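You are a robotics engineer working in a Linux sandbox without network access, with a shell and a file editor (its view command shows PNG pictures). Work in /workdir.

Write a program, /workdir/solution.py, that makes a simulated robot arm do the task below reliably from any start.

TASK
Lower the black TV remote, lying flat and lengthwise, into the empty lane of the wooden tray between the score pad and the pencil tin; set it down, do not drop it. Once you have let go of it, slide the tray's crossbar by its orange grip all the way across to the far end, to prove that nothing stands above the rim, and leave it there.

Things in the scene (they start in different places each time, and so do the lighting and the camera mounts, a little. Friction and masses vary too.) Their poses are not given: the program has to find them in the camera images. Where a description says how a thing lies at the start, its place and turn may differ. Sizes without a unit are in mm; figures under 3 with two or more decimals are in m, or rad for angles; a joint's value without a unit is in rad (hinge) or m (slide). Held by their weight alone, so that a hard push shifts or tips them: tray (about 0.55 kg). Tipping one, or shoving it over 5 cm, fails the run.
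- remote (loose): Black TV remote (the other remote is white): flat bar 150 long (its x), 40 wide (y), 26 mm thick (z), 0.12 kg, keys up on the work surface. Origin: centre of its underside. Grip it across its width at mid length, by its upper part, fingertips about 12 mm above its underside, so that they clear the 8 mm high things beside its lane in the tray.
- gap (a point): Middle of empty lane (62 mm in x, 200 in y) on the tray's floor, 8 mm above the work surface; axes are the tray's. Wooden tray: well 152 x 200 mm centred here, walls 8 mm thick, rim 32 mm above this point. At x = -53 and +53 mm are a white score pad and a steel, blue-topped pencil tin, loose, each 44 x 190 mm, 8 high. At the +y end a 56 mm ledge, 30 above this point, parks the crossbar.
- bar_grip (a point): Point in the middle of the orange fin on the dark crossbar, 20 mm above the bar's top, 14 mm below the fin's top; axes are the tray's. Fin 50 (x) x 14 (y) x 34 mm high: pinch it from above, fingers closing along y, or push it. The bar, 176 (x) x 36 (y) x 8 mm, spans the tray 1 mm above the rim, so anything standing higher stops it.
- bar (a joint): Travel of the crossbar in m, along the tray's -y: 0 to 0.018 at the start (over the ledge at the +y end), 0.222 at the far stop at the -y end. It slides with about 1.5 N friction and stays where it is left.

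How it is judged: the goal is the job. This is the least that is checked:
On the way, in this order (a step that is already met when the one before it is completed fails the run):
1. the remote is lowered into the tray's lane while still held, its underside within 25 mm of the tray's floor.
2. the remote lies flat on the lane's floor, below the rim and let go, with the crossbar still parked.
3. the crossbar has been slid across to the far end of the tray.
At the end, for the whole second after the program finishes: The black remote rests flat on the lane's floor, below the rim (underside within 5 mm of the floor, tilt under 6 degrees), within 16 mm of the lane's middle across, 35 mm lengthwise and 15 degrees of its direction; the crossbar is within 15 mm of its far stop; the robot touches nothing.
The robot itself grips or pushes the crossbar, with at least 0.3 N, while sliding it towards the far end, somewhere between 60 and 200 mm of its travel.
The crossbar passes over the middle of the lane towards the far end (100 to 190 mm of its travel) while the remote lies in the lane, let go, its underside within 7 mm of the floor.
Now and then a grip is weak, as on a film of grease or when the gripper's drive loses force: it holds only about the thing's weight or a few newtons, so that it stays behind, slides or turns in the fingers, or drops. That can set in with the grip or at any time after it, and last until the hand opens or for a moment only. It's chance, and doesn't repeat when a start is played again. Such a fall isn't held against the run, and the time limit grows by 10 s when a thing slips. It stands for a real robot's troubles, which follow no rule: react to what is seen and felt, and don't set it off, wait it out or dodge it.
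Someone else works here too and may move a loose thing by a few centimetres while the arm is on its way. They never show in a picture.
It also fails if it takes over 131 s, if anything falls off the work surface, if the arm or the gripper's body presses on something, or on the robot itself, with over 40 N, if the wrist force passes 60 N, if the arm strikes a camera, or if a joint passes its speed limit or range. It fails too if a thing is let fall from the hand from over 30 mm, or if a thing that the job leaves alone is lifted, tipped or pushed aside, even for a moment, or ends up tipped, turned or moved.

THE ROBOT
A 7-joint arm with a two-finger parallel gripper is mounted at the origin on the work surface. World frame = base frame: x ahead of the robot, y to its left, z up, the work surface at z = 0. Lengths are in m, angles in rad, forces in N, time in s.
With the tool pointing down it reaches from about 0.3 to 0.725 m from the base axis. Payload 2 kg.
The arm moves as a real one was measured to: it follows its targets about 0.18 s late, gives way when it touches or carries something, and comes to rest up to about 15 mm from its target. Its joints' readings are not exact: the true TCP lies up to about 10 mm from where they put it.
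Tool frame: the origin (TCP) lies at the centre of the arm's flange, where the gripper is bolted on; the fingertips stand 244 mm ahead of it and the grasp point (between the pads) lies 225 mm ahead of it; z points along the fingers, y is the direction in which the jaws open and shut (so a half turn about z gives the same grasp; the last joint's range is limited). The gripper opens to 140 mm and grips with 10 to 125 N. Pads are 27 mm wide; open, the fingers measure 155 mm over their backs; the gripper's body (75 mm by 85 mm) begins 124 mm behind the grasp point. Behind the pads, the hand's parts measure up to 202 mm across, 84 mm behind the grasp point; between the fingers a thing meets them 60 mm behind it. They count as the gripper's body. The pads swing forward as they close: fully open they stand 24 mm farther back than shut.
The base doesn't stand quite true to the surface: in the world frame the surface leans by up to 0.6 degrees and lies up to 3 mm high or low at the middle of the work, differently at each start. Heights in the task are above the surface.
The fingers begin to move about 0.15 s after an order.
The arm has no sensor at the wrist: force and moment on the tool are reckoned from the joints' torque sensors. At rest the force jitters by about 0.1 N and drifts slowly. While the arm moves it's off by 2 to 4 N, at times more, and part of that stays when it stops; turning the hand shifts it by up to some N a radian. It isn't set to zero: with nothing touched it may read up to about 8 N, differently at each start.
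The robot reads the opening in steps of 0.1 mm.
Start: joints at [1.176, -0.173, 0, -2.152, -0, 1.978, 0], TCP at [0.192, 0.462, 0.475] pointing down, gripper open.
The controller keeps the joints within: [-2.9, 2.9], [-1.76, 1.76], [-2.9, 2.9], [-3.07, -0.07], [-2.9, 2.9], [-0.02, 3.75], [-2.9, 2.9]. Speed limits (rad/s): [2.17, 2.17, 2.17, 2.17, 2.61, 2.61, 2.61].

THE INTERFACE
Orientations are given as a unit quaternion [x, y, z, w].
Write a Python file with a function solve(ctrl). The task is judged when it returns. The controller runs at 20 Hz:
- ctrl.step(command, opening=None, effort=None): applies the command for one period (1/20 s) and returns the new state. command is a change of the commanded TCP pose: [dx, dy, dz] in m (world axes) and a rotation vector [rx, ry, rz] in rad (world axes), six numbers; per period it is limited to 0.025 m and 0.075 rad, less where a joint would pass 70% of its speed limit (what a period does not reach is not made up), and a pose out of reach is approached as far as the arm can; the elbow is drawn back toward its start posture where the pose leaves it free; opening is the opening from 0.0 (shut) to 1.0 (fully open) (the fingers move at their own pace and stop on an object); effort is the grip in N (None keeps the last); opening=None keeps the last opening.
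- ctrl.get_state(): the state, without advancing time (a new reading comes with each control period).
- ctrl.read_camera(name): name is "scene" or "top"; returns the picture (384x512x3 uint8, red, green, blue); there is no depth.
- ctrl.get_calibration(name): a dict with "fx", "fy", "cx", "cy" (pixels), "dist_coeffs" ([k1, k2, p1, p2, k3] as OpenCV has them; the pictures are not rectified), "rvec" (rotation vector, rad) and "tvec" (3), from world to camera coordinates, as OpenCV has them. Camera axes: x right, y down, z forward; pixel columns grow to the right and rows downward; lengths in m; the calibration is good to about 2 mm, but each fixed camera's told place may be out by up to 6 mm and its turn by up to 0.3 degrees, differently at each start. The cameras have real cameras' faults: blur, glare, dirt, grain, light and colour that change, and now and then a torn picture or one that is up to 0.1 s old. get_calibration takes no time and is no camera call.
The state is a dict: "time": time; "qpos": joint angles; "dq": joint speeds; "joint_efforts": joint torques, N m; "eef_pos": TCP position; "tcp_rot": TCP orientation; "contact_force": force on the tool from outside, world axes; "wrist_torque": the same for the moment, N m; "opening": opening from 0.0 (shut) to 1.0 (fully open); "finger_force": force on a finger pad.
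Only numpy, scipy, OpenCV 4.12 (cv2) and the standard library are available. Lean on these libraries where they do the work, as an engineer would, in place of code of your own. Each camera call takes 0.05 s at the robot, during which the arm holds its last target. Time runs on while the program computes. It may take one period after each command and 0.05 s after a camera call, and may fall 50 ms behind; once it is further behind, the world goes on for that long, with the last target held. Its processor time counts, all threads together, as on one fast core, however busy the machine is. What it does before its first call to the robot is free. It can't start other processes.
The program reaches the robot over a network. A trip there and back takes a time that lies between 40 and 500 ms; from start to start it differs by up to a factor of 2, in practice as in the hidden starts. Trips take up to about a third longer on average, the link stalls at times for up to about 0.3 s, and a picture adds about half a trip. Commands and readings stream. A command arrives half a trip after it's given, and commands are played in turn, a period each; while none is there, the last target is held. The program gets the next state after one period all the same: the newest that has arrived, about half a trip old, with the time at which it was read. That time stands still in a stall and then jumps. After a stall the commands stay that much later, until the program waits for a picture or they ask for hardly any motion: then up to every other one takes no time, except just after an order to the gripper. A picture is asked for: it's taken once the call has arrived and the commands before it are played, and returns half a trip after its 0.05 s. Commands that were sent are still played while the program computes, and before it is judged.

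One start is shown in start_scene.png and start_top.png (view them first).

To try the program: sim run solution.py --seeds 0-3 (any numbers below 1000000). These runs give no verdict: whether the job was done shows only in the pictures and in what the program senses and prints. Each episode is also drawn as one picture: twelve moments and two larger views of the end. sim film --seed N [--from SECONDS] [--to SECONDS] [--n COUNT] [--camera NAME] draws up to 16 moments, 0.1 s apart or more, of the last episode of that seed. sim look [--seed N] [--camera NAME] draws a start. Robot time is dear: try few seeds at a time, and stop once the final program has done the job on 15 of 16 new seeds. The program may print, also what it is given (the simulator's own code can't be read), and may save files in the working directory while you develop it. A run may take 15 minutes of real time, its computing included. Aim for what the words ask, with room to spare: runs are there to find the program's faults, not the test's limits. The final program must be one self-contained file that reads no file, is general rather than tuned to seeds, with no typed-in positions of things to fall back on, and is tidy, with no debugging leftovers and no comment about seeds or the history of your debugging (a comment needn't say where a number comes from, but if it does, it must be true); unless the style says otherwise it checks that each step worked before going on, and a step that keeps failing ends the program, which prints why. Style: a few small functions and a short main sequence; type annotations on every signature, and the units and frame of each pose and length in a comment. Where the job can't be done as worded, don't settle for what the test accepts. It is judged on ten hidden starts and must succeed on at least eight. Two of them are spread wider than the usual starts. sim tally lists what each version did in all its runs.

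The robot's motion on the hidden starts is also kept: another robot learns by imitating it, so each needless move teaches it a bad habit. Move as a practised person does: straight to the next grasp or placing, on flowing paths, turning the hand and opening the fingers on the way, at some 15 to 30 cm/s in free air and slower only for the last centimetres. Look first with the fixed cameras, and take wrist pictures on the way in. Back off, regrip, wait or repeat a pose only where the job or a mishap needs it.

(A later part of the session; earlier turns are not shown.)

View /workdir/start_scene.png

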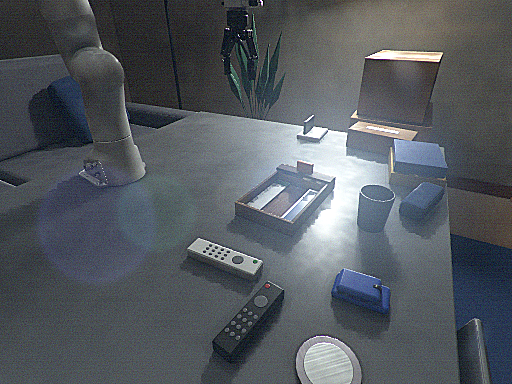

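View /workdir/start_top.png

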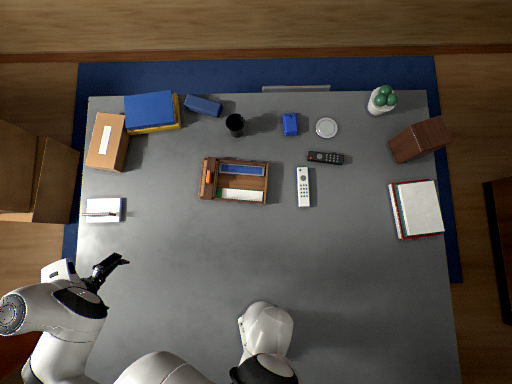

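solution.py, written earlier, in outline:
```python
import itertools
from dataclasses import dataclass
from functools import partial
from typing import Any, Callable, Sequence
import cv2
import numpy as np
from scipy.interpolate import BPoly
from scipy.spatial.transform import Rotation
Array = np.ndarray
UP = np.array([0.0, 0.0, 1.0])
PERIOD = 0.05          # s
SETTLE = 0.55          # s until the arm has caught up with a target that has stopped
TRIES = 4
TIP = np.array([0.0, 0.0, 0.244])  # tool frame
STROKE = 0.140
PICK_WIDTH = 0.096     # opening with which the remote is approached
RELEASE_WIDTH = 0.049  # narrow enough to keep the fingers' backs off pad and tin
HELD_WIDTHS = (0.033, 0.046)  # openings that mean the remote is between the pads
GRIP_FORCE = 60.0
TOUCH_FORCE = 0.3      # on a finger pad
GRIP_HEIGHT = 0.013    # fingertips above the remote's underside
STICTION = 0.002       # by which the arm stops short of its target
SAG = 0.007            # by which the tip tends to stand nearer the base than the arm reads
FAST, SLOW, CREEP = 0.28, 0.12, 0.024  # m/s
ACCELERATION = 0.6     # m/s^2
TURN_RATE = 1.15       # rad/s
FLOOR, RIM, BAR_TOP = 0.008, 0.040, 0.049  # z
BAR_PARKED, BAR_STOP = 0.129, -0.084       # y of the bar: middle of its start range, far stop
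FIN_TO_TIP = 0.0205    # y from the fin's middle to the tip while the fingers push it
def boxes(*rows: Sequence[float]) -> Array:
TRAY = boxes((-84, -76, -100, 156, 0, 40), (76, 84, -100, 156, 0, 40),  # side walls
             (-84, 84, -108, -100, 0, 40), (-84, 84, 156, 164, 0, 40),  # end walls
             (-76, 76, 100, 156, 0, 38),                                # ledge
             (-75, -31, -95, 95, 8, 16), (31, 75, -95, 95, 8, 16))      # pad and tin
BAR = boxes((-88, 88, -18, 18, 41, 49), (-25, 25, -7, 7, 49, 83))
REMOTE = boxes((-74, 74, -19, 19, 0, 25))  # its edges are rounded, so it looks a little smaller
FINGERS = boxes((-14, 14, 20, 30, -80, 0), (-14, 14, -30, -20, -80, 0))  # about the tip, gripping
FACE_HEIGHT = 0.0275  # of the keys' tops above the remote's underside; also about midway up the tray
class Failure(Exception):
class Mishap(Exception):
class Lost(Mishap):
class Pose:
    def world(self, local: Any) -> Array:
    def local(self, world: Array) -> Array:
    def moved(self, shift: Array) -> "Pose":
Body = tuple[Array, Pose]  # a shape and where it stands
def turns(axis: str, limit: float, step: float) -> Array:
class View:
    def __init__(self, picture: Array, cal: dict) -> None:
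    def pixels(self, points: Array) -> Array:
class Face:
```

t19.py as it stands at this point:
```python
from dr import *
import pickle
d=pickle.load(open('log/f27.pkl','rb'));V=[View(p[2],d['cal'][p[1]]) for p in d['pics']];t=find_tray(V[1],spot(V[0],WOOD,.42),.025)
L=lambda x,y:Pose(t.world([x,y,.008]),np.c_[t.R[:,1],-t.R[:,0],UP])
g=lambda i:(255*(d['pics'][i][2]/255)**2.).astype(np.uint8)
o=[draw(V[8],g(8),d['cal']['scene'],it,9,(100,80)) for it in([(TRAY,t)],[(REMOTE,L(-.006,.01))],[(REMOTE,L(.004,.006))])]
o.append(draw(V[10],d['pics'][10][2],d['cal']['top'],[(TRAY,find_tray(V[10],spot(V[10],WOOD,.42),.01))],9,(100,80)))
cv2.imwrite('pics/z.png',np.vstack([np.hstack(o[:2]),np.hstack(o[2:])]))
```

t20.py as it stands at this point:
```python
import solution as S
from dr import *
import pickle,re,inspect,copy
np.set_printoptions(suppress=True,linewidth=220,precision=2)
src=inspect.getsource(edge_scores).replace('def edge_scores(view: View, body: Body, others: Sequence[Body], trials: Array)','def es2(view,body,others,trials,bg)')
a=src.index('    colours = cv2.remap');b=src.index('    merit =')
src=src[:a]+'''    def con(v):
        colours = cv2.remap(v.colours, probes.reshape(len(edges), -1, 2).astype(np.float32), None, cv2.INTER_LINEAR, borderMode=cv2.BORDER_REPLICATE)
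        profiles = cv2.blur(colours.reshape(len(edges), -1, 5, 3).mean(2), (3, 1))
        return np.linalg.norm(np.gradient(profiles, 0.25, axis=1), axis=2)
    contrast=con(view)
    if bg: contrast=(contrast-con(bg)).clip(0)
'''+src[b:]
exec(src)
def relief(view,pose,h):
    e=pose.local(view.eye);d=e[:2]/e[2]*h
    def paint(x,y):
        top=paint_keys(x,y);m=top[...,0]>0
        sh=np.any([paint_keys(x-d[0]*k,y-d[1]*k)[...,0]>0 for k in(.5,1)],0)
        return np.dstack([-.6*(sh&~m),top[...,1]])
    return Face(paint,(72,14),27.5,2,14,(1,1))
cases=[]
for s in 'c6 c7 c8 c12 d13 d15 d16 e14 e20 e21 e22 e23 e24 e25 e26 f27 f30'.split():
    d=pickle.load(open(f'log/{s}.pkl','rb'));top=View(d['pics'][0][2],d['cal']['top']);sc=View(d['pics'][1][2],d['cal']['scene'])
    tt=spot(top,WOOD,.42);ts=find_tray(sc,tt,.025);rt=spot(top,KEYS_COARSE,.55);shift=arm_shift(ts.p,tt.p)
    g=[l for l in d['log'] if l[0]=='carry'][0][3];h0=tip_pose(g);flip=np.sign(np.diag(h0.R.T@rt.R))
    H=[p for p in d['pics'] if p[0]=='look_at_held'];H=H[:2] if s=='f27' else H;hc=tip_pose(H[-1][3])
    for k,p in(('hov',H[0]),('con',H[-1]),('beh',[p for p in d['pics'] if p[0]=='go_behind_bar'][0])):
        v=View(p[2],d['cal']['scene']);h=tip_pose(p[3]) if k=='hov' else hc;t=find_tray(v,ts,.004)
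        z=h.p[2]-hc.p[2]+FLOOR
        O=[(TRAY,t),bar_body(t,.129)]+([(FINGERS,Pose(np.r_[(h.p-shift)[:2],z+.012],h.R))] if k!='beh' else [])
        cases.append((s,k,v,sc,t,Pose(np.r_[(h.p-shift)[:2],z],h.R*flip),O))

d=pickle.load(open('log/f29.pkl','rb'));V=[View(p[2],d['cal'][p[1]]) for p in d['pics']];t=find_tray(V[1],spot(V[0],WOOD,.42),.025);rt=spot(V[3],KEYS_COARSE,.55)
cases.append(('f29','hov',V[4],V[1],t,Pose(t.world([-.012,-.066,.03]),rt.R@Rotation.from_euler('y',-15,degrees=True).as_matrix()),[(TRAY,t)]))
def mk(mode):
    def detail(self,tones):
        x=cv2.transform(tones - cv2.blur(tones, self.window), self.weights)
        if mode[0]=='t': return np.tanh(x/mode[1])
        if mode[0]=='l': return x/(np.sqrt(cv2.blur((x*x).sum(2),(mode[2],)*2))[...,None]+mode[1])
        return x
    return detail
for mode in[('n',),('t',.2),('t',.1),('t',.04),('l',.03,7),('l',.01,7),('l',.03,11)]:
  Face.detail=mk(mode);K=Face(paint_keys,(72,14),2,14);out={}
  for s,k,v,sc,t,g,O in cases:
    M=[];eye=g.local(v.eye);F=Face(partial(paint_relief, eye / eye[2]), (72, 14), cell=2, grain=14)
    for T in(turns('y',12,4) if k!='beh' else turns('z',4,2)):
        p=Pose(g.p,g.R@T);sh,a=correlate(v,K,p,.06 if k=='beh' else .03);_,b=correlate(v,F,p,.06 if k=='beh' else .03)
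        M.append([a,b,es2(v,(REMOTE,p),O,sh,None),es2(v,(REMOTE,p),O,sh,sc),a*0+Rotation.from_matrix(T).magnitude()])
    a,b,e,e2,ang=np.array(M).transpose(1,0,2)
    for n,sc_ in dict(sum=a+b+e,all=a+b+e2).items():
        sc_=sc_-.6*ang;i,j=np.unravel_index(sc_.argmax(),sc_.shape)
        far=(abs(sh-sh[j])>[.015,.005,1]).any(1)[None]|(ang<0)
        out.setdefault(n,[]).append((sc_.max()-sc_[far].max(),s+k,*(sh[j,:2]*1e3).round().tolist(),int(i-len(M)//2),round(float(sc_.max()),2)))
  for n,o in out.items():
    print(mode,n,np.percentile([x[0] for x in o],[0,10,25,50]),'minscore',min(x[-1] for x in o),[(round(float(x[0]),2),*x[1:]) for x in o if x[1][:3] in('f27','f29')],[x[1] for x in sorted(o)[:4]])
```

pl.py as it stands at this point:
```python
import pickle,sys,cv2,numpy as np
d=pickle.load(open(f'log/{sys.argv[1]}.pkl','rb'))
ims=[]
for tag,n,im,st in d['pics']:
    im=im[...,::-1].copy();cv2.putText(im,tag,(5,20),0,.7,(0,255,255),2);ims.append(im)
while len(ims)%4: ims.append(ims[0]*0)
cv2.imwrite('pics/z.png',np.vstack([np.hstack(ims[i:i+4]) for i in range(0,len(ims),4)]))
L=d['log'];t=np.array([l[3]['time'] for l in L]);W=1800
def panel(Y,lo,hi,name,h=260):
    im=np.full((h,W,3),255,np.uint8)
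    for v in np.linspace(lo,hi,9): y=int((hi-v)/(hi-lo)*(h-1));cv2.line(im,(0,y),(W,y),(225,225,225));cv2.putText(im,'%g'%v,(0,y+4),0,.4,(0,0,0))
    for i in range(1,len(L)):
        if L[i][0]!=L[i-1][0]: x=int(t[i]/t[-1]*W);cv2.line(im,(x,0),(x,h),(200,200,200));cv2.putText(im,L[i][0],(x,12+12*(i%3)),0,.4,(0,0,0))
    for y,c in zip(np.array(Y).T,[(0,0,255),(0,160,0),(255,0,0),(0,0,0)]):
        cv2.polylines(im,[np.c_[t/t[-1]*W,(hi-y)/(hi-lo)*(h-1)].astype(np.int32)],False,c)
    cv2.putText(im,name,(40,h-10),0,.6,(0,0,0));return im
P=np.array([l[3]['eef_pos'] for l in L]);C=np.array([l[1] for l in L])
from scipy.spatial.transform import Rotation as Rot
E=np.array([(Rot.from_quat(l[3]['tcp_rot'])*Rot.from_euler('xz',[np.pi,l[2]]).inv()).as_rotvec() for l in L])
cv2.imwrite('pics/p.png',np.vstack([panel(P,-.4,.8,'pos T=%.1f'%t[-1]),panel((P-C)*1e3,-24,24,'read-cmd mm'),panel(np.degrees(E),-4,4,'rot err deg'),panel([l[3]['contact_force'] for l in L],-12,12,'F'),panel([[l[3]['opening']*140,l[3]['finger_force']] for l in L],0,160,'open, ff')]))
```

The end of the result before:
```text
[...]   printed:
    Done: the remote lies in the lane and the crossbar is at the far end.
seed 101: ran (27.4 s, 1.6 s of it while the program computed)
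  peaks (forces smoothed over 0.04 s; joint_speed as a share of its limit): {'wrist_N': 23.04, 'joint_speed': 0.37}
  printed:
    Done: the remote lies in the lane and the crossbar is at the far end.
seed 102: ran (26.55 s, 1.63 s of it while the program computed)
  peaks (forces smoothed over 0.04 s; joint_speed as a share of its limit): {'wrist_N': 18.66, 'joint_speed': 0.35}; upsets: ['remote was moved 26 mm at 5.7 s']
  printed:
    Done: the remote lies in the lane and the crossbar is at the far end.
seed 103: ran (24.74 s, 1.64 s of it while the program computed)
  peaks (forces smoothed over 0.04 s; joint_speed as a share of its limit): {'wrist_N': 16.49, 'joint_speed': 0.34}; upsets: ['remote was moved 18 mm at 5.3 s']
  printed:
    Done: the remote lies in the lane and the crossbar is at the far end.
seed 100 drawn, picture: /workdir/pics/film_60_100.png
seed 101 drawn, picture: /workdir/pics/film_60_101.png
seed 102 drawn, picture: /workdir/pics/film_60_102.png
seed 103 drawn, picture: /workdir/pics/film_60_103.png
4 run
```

```bash
cd /workdir && cat > ends.py <<'P'
import sys,glob,cv2,numpy as np
rows=[]
for s in sys.argv[1:]:
    f=sorted(glob.glob(f'pics/film_*_{s}.png'))[-1];im=cv2.imread(f)
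    big=im[675:,600:]; small=np.vstack([im[450:675,0:300],im[450:675,300:600]])
    r=np.hstack([small,big]);cv2.putText(r,s,(820,30),0,1,(0,255,255),2);rows.append(r)
cv2.imwrite('pics/z.png',np.vstack([np.hstack(rows[i:i+2]) for i in range(0,len(rows),2)]))
P
python3 ends.py 100 101 102 103
```

View /workdir/pics/z.png

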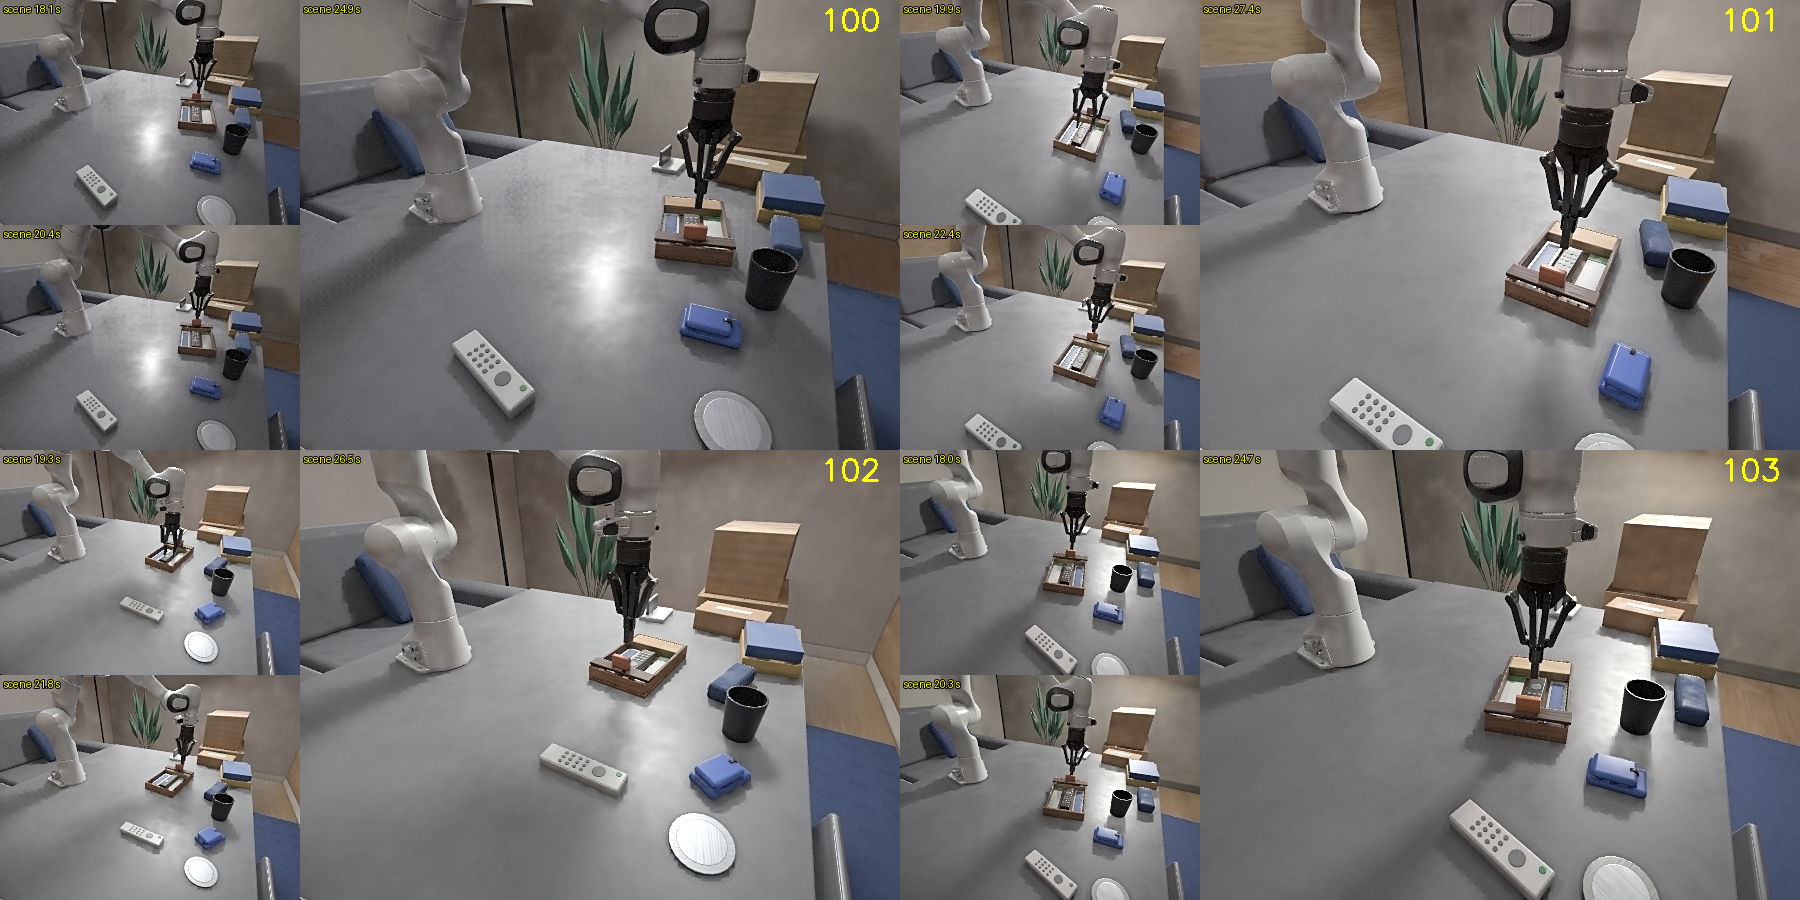

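```bash
cd /workdir && sim run solution.py --seeds 104-107 && python3 ends.py 104 105 106 107
```

View /workdir/pics/z.png

```text
seed 104: ran (25.44 s, 1.6 s of it while the program computed)
  peaks (forces smoothed over 0.04 s; joint_speed as a share of its limit): {'wrist_N': 18.88, 'joint_speed': 0.55}
  printed:
    Done: the remote lies in the lane and the crossbar is at the far end.
seed 105: ran (27.02 s, 1.53 s of it while the program computed)
  peaks (forces smoothed over 0.04 s; joint_speed as a share of its limit): {'wrist_N': 14.63, 'joint_speed': 0.41}; upsets: ['remote was moved 29 mm at 6.1 s']
  printed:
    Done: the remote lies in the lane and the crossbar is at the far end.
seed 106: ran (27.74 s, 1.67 s of it while the program computed)
  peaks (forces smoothed over 0.04 s; joint_speed as a share of its limit): {'wrist_N': 14.77, 'joint_speed': 0.53}
  printed:
    Done: the remote lies in the lane and the crossbar is at the far end.
seed 107: ran (26.51 s, 1.55 s of it while the program computed)
  peaks (forces smoothed over 0.04 s; joint_speed as a share of its limit): {'wrist_N': 19.45, 'joint_speed': 0.34}
  printed:
    Done: the remote lies in the lane and the crossbar is at the far end.
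seed 104 drawn, picture: /workdir/pics/film_64_104.png
seed 105 drawn, picture: /workdir/pics/film_64_105.png
seed 106 drawn, picture: /workdir/pics/film_64_106.png
seed 107 drawn, picture: /workdir/pics/film_64_107.png
4 run
```

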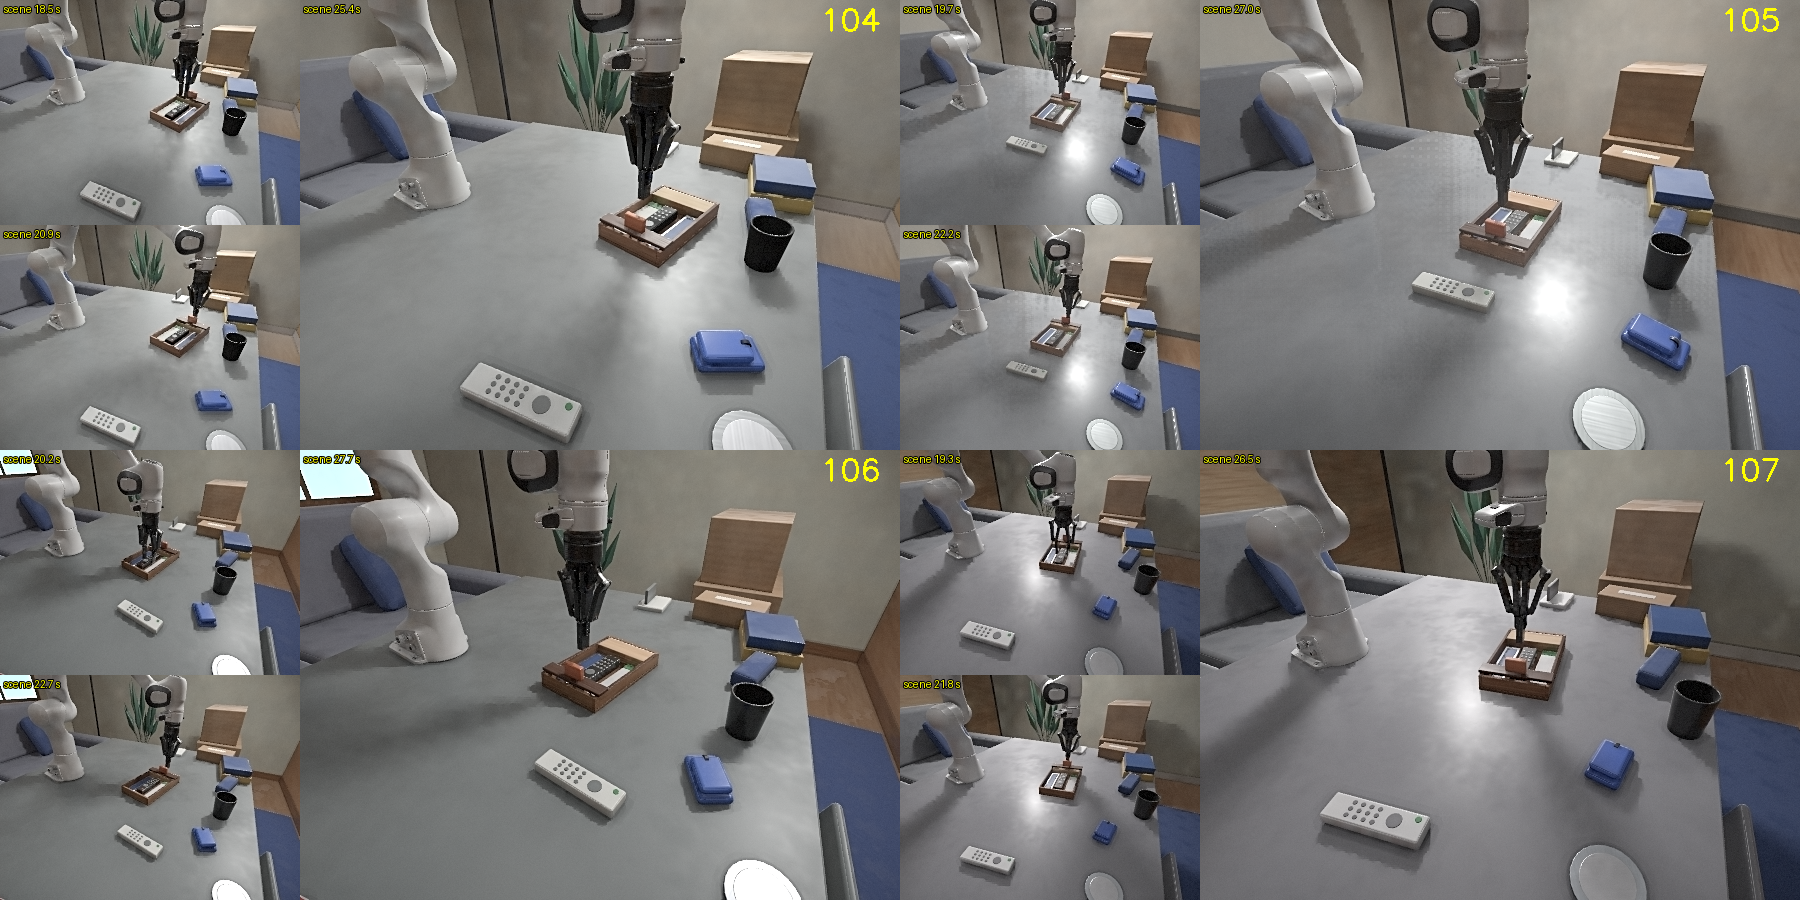

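```bash
cd /workdir && sim run solution.py --seeds 108-111 && python3 ends.py 108 109 110 111
```

View /workdir/pics/z.png

```text
seed 108: ran (26.41 s, 1.49 s of it while the program computed)
  peaks (forces smoothed over 0.04 s; joint_speed as a share of its limit): {'wrist_N': 17.32, 'joint_speed': 0.58}; upsets: ['remote was moved 27 mm at 5.7 s']
  printed:
    Done: the remote lies in the lane and the crossbar is at the far end.
seed 109: ran (23.04 s, 1.51 s of it while the program computed)
  peaks (forces smoothed over 0.04 s; joint_speed as a share of its limit): {'wrist_N': 17.48, 'joint_speed': 0.46}
  printed:
    Done: the remote lies in the lane and the crossbar is at the far end.
seed 110: ran (26.24 s, 1.48 s of it while the program computed)
  peaks (forces smoothed over 0.04 s; joint_speed as a share of its limit): {'wrist_N': 16.38, 'joint_speed': 0.52}
  printed:
    Done: the remote lies in the lane and the crossbar is at the far end.
seed 111: ran (26.2 s, 1.45 s of it while the program computed)
  peaks (forces smoothed over 0.04 s; joint_speed as a share of its limit): {'wrist_N': 21.06, 'joint_speed': 0.37}
  printed:
    Done: the remote lies in the lane and the crossbar is at the far end.
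seed 108 drawn, picture: /workdir/pics/film_68_108.png
seed 109 drawn, picture: /workdir/pics/film_68_109.png
seed 110 drawn, picture: /workdir/pics/film_68_110.png
seed 111 drawn, picture: /workdir/pics/film_68_111.png
4 run
```

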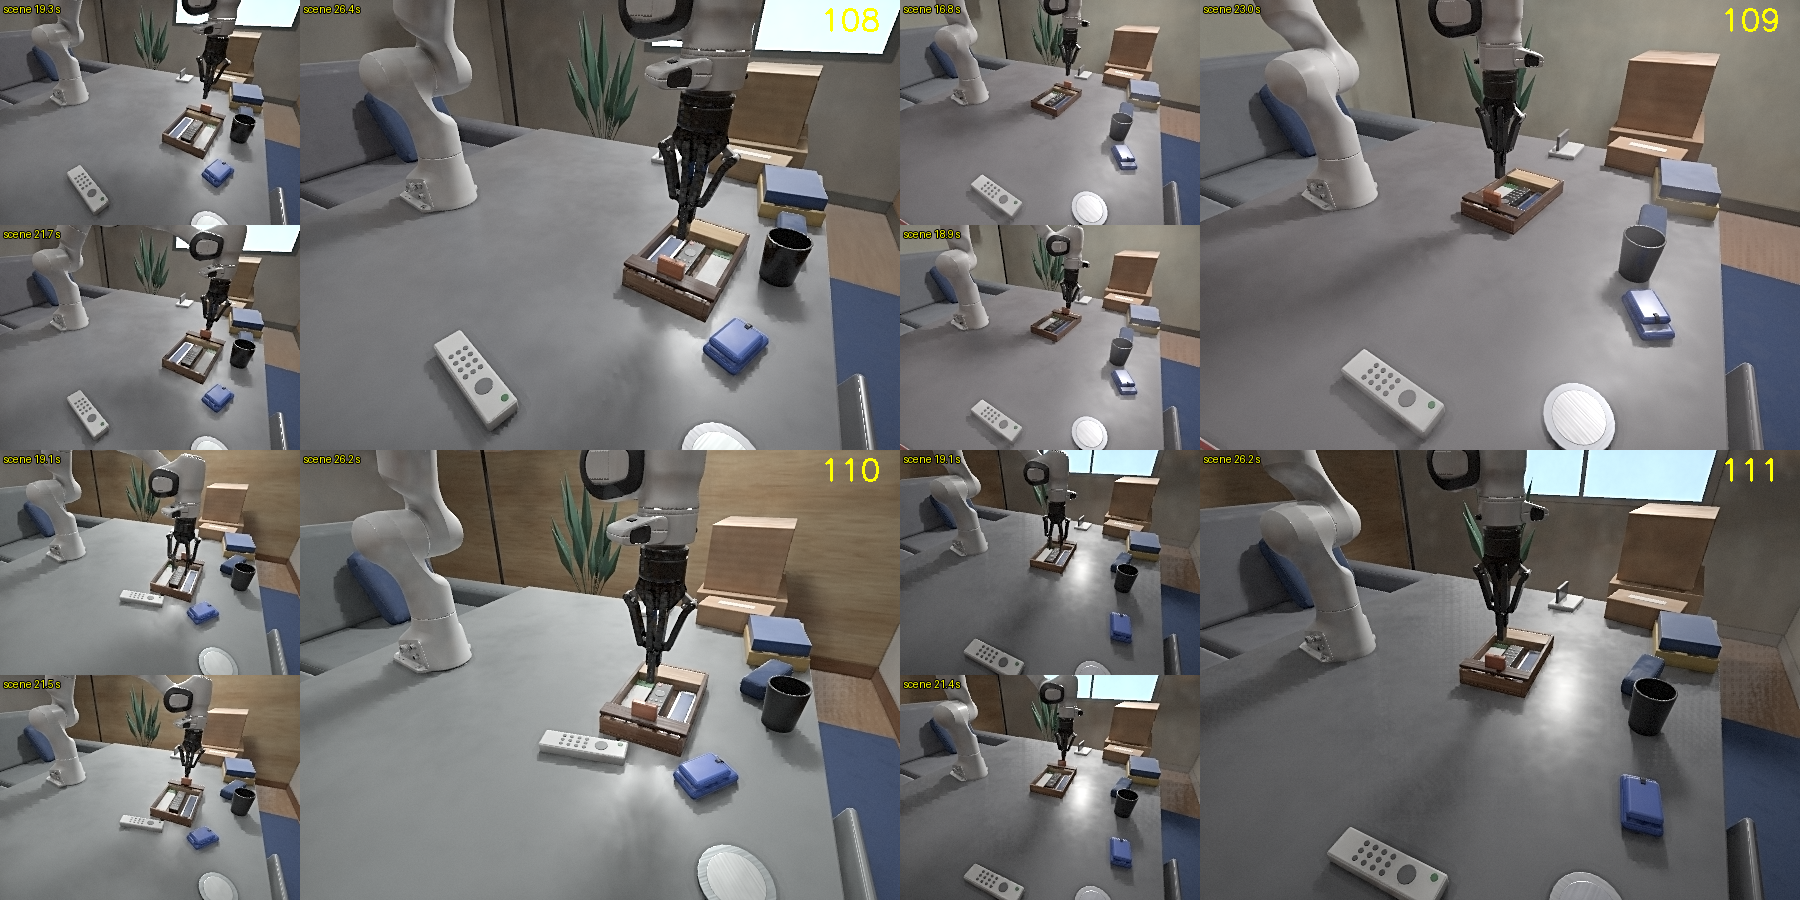

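```bash
cd /workdir && sim run solution.py --seeds 112-115 && python3 ends.py 112 113 114 115
```

View /workdir/pics/z.png

```text
seed 112: ran (24.96 s, 1.61 s of it while the program computed)
  peaks (forces smoothed over 0.04 s; joint_speed as a share of its limit): {'wrist_N': 13.12, 'joint_speed': 0.35}
  printed:
    Done: the remote lies in the lane and the crossbar is at the far end.
seed 113: ran (24.68 s, 1.62 s of it while the program computed)
  peaks (forces smoothed over 0.04 s; joint_speed as a share of its limit): {'wrist_N': 19.02, 'joint_speed': 0.31}
  printed:
    Done: the remote lies in the lane and the crossbar is at the far end.
seed 114: ran (23.67 s, 1.51 s of it while the program computed)
  peaks (forces smoothed over 0.04 s; joint_speed as a share of its limit): {'wrist_N': 15.56, 'joint_speed': 0.6}
  printed:
    Done: the remote lies in the lane and the crossbar is at the far end.
seed 115: ran (26.98 s, 1.53 s of it while the program computed)
  peaks (forces smoothed over 0.04 s; joint_speed as a share of its limit): {'wrist_N': 20.14, 'joint_speed': 0.38}
  printed:
    Done: the remote lies in the lane and the crossbar is at the far end.
seed 112 drawn, picture: /workdir/pics/film_72_112.png
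seed 113 drawn, picture: /workdir/pics/film_72_113.png
seed 114 drawn, picture: /workdir/pics/film_72_114.png
seed 115 drawn, picture: /workdir/pics/film_72_115.png
4 run
```

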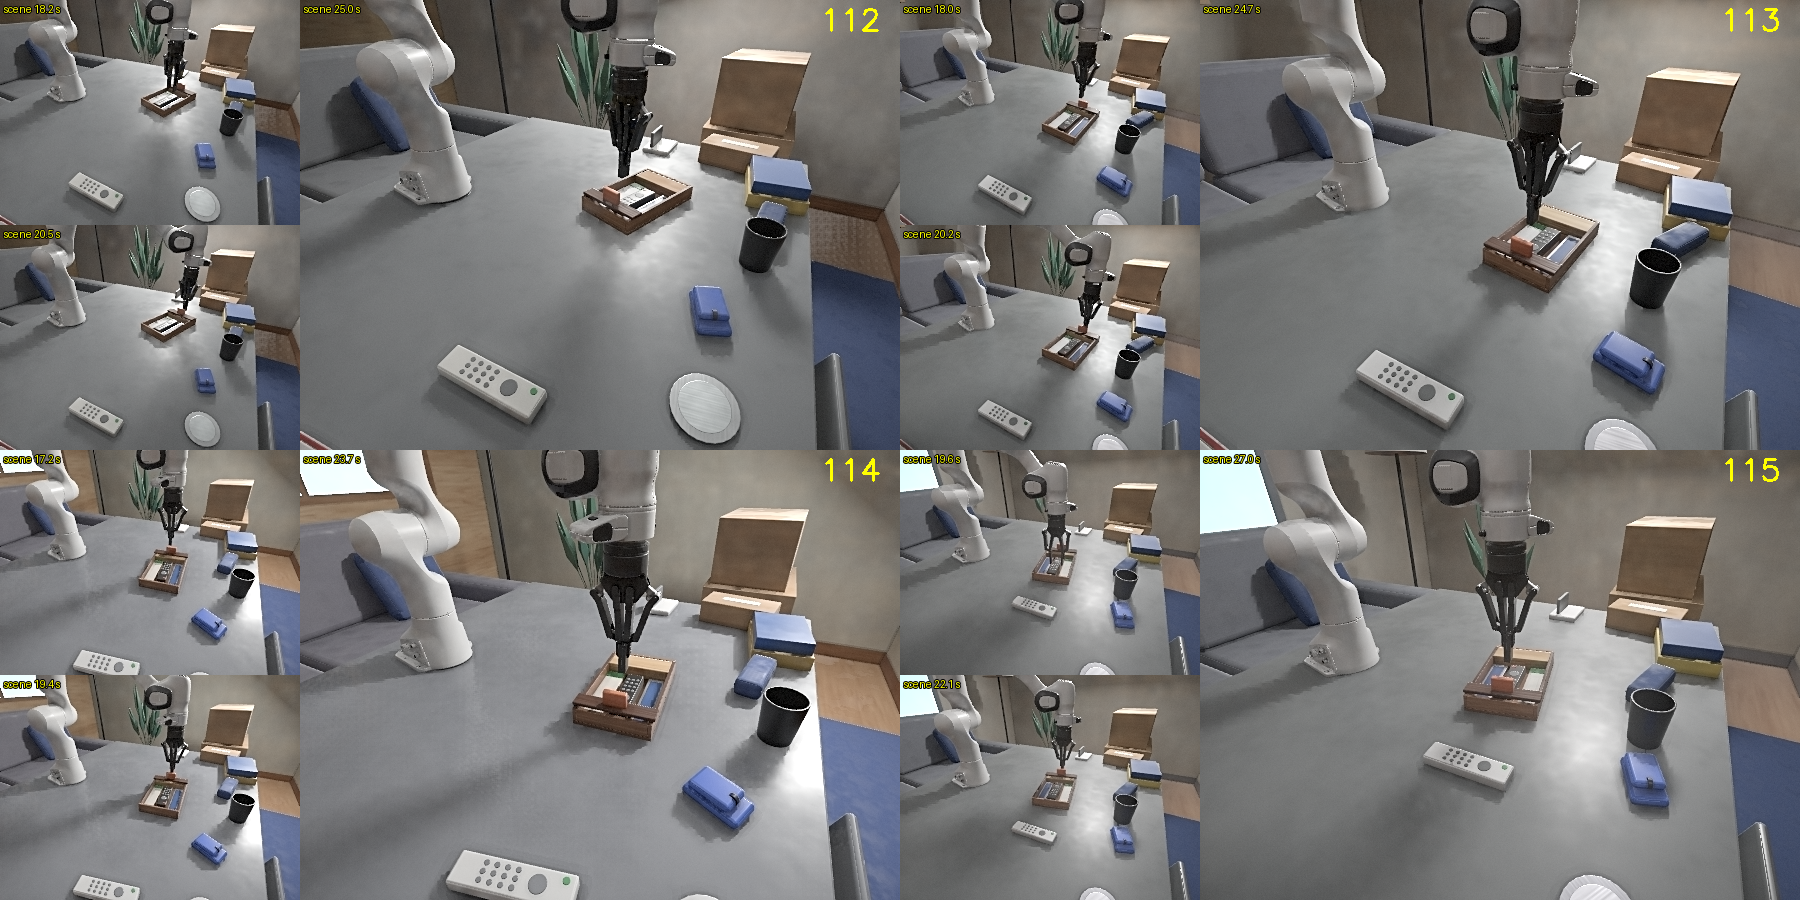

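```bash
cd /workdir && md5sum solution.py; wc -l solution.py; sim tally
```

```text
e160d1ac62523e6fdb9c8b499470a593  solution.py
651 solution.py
versions 1-8: 41 runs
version 9, inj2.py: 1 runs, on seeds 28; peak wrist force 11 N, highest fall 30 mm, largest shift of a thing to be left alone 3 mm
version 10, inj3.py: 1 runs, on seeds 29; peak wrist force 13 N, highest fall 19 mm, largest shift of a thing to be left alone 1 mm
version 11, inj4.py: 1 runs, on seeds 30; peak wrist force 17 N, highest fall 26 mm, largest shift of a thing to be left alone 0 mm
version 12, inj1.py: 1 runs, on seeds 27; peak wrist force 17 N, highest fall 0 mm, largest shift of a thing to be left alone 5 mm
version 13, inj2.py: 1 runs, on seeds 28; peak wrist force 11 N, highest fall 35 mm, largest shift of a thing to be left alone 3 mm
version 14, inj3.py: 1 runs, on seeds 29; peak wrist force 12 N, highest fall 19 mm, largest shift of a thing to be left alone 0 mm
version 15, inj4.py: 1 runs, on seeds 31; peak wrist force 15 N, highest fall 24 mm, largest shift of a thing to be left alone 0 mm
version 16, dev.py: 4 runs, on seeds 40-43; peak wrist force 17 N, highest fall 0 mm, largest shift of a thing to be left alone 10 mm
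version 17, dev.py: 2 runs, on seeds 44-45; peak wrist force 21 N, highest fall 0 mm, largest shift of a thing to be left alone 7 mm
version 18, dev.py: 1 runs, on seeds 46; peak wrist force 19 N, highest fall 0 mm, largest shift of a thing to be left alone 3 mm
version 19, dev.py: 1 runs, on seeds 47; peak wrist force 20 N, highest fall 0 mm, largest shift of a thing to be left alone 3 mm
version 20, solution.py as it stands: 16 runs, on seeds 100-115; peak wrist force 23 N, highest fall 0 mm, largest shift of a thing to be left alone 13 mm
```

```bash
cd /workdir && cat > t20.py <<'P'
from solution import *
import pickle,sys
np.set_printoptions(suppress=True,linewidth=200,precision=1)
ims=[]
for s in sys.argv[1:]:
    d=pickle.load(open(f'log/{s}.pkl','rb'))
    L=[l for l in d['log'] if l[0]=='slide_bar']
    T=np.array([l[1] for l in L]);H=np.array([l[3]['eef_pos'] for l in L]);F=np.array([l[3]['contact_force'] for l in L]);ff=np.array([l[3]['finger_force'] for l in L]);t=np.array([l[3]['time'] for l in L])
    a=T[40]-T[0];a[2]=0;a/=np.linalg.norm(a)
    fin=[p for p in d['pics'] if p[0]=='slide_bar'][0][3]
    im=np.full((300,900,3),255,np.uint8)
    def pl(y,c,sc,o):
        cv2.polylines(im,[np.c_[(t-t[0])*200,o-y*sc].astype(np.int32)],False,c,1,cv2.LINE_AA)
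    for k in range(0,300,20): cv2.line(im,(0,k),(900,k),(230,230,230))
    pl((T-T[0])@a,(200,200,0),1000,290);pl((H-T[0])@a,(200,0,0),1000,290);pl(-(F-F[0])@a,(0,0,255),20,200);pl((F-F[0])[:,2],(0,160,0),10,200);pl(ff,(0,0,0),10,290)
    cv2.putText(im,s,(5,20),0,.7,(0,0,0));ims.append(im)
    i=np.argmax(ff>.3)
    print(s,'touch at %.1f (prev %.1f)'%((H[i]-T[0])@a*1e3,(H[i-1]-T[0])@a*1e3),'target max %.1f'%(((T-T[0])@a).max()*1e3),'hand max %.1f'%(((H-T[0])@a).max()*1e3),'final hand-target',(fin['eef_pos']-T[-1])@a*1e3)
cv2.imwrite('pics/p.png',np.vstack([np.hstack(ims[i:i+2]) for i in range(0,len(ims),2)]))
P
python3 t20.py f40 f41 f42 f43 h44 h45 h46 h47
```

View /workdir/pics/p.png

```text
f40 touch at 24.6 (prev 18.8) target max 256.3 hand max 242.7 final hand-target 1.5649522841142018
f41 touch at 35.0 (prev 32.6) target max 260.5 hand max 254.3 final hand-target 1.4711069381531847
f42 touch at 36.8 (prev 33.7) target max 254.7 hand max 235.4 final hand-target 0.5770384548821759
f43 touch at 30.5 (prev 27.8) target max 258.7 hand max 242.1 final hand-target 0.3936222766752431
h44 touch at 34.6 (prev 25.7) target max 245.3 hand max 227.8 final hand-target 2.0108664729009305
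h45 touch at 35.9 (prev 33.0) target max 257.3 hand max 247.6 final hand-target 1.016917944847358
h46 touch at 28.2 (prev 26.4) target max 249.7 hand max 229.3 final hand-target 1.2787142664655242
h47 touch at 31.9 (prev 29.2) target max 253.2 hand max 243.1 final hand-target 1.2278900327163198
```

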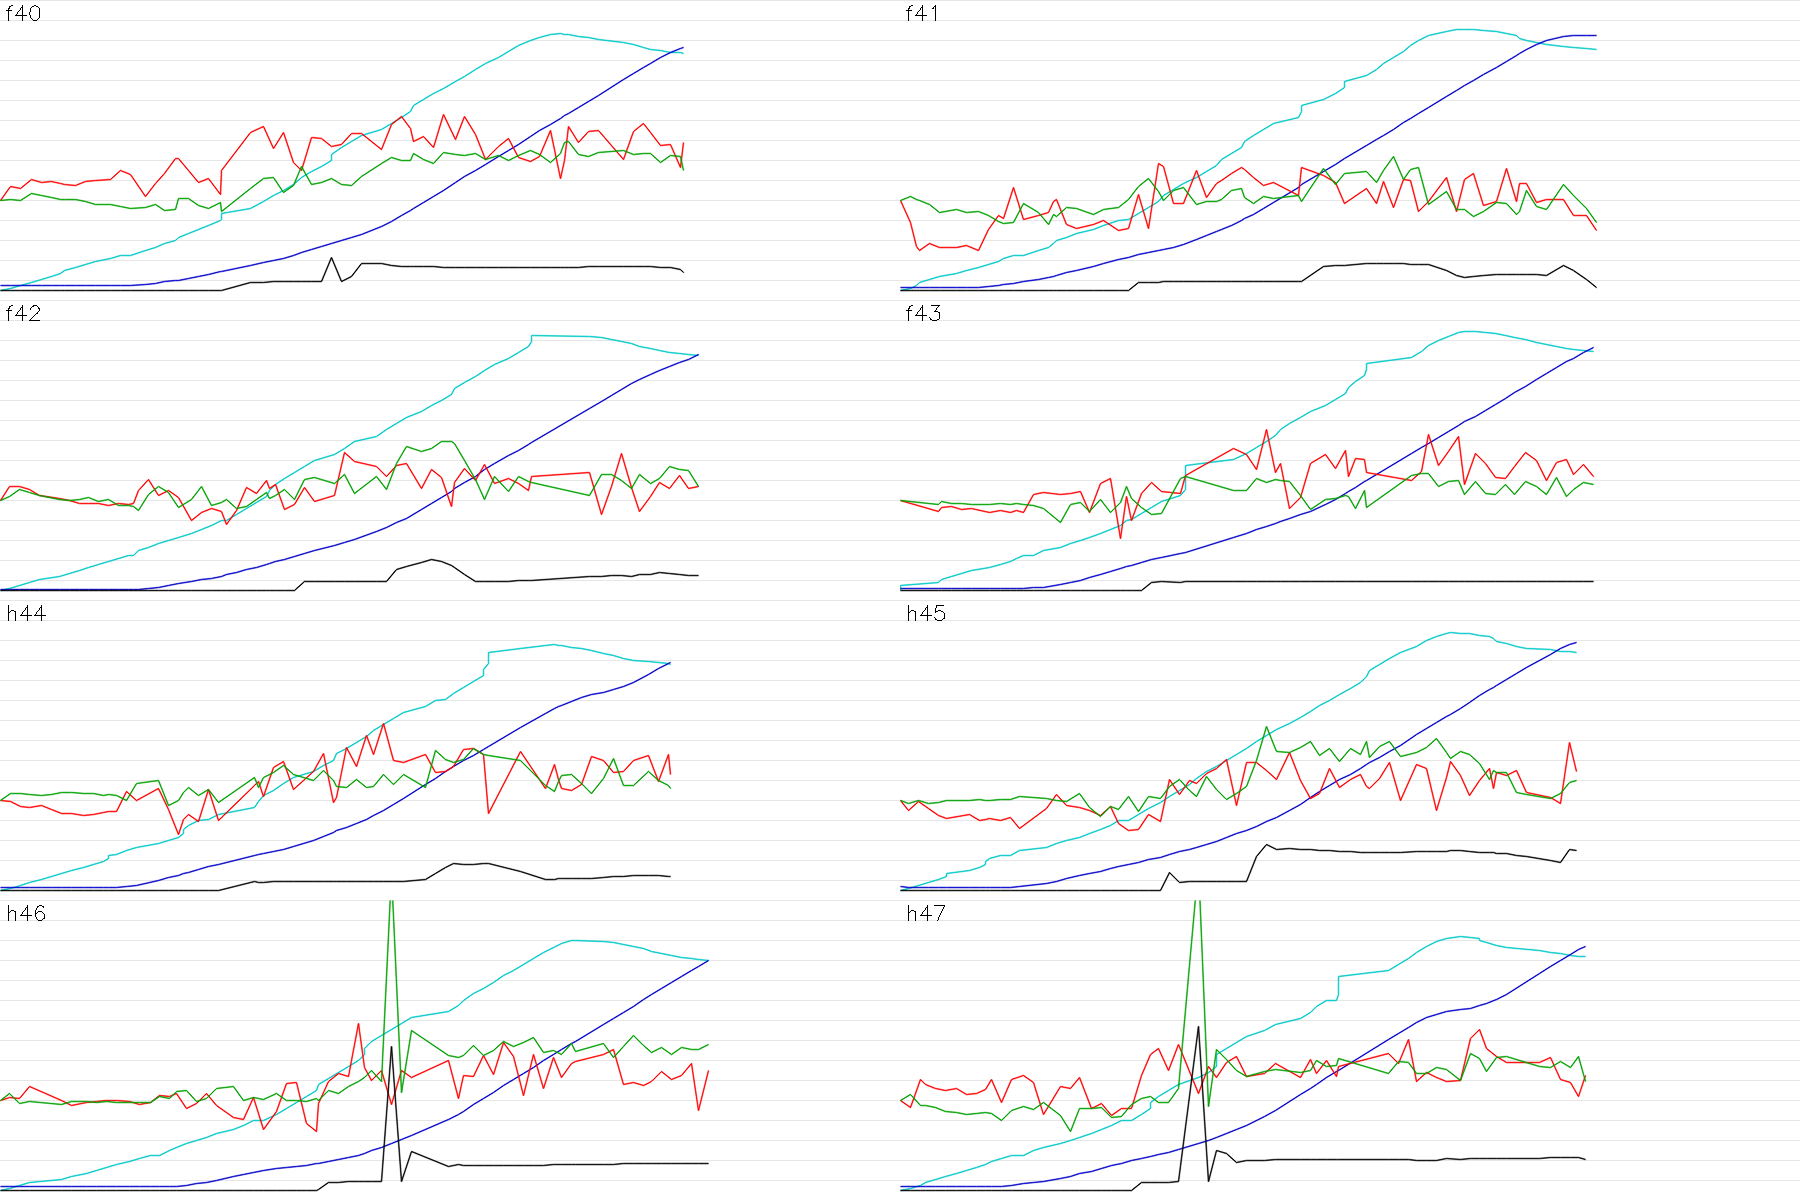

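```bash
cd /workdir && sim film --seed 41 --from 24.2 --to 28.2 --n 16 --camera scene; ls -t pics | head -3; python3 -c "
import cv2,glob,os
f=max(glob.glob('pics/*.png'),key=os.path.getmtime);print(f,cv2.imread(f).shape)"
```

```text
picture: /workdir/pics/part_2_41.png
part_2_41.png
p.png
z.png
pics/part_2_41.png (900, 1200, 3)
```

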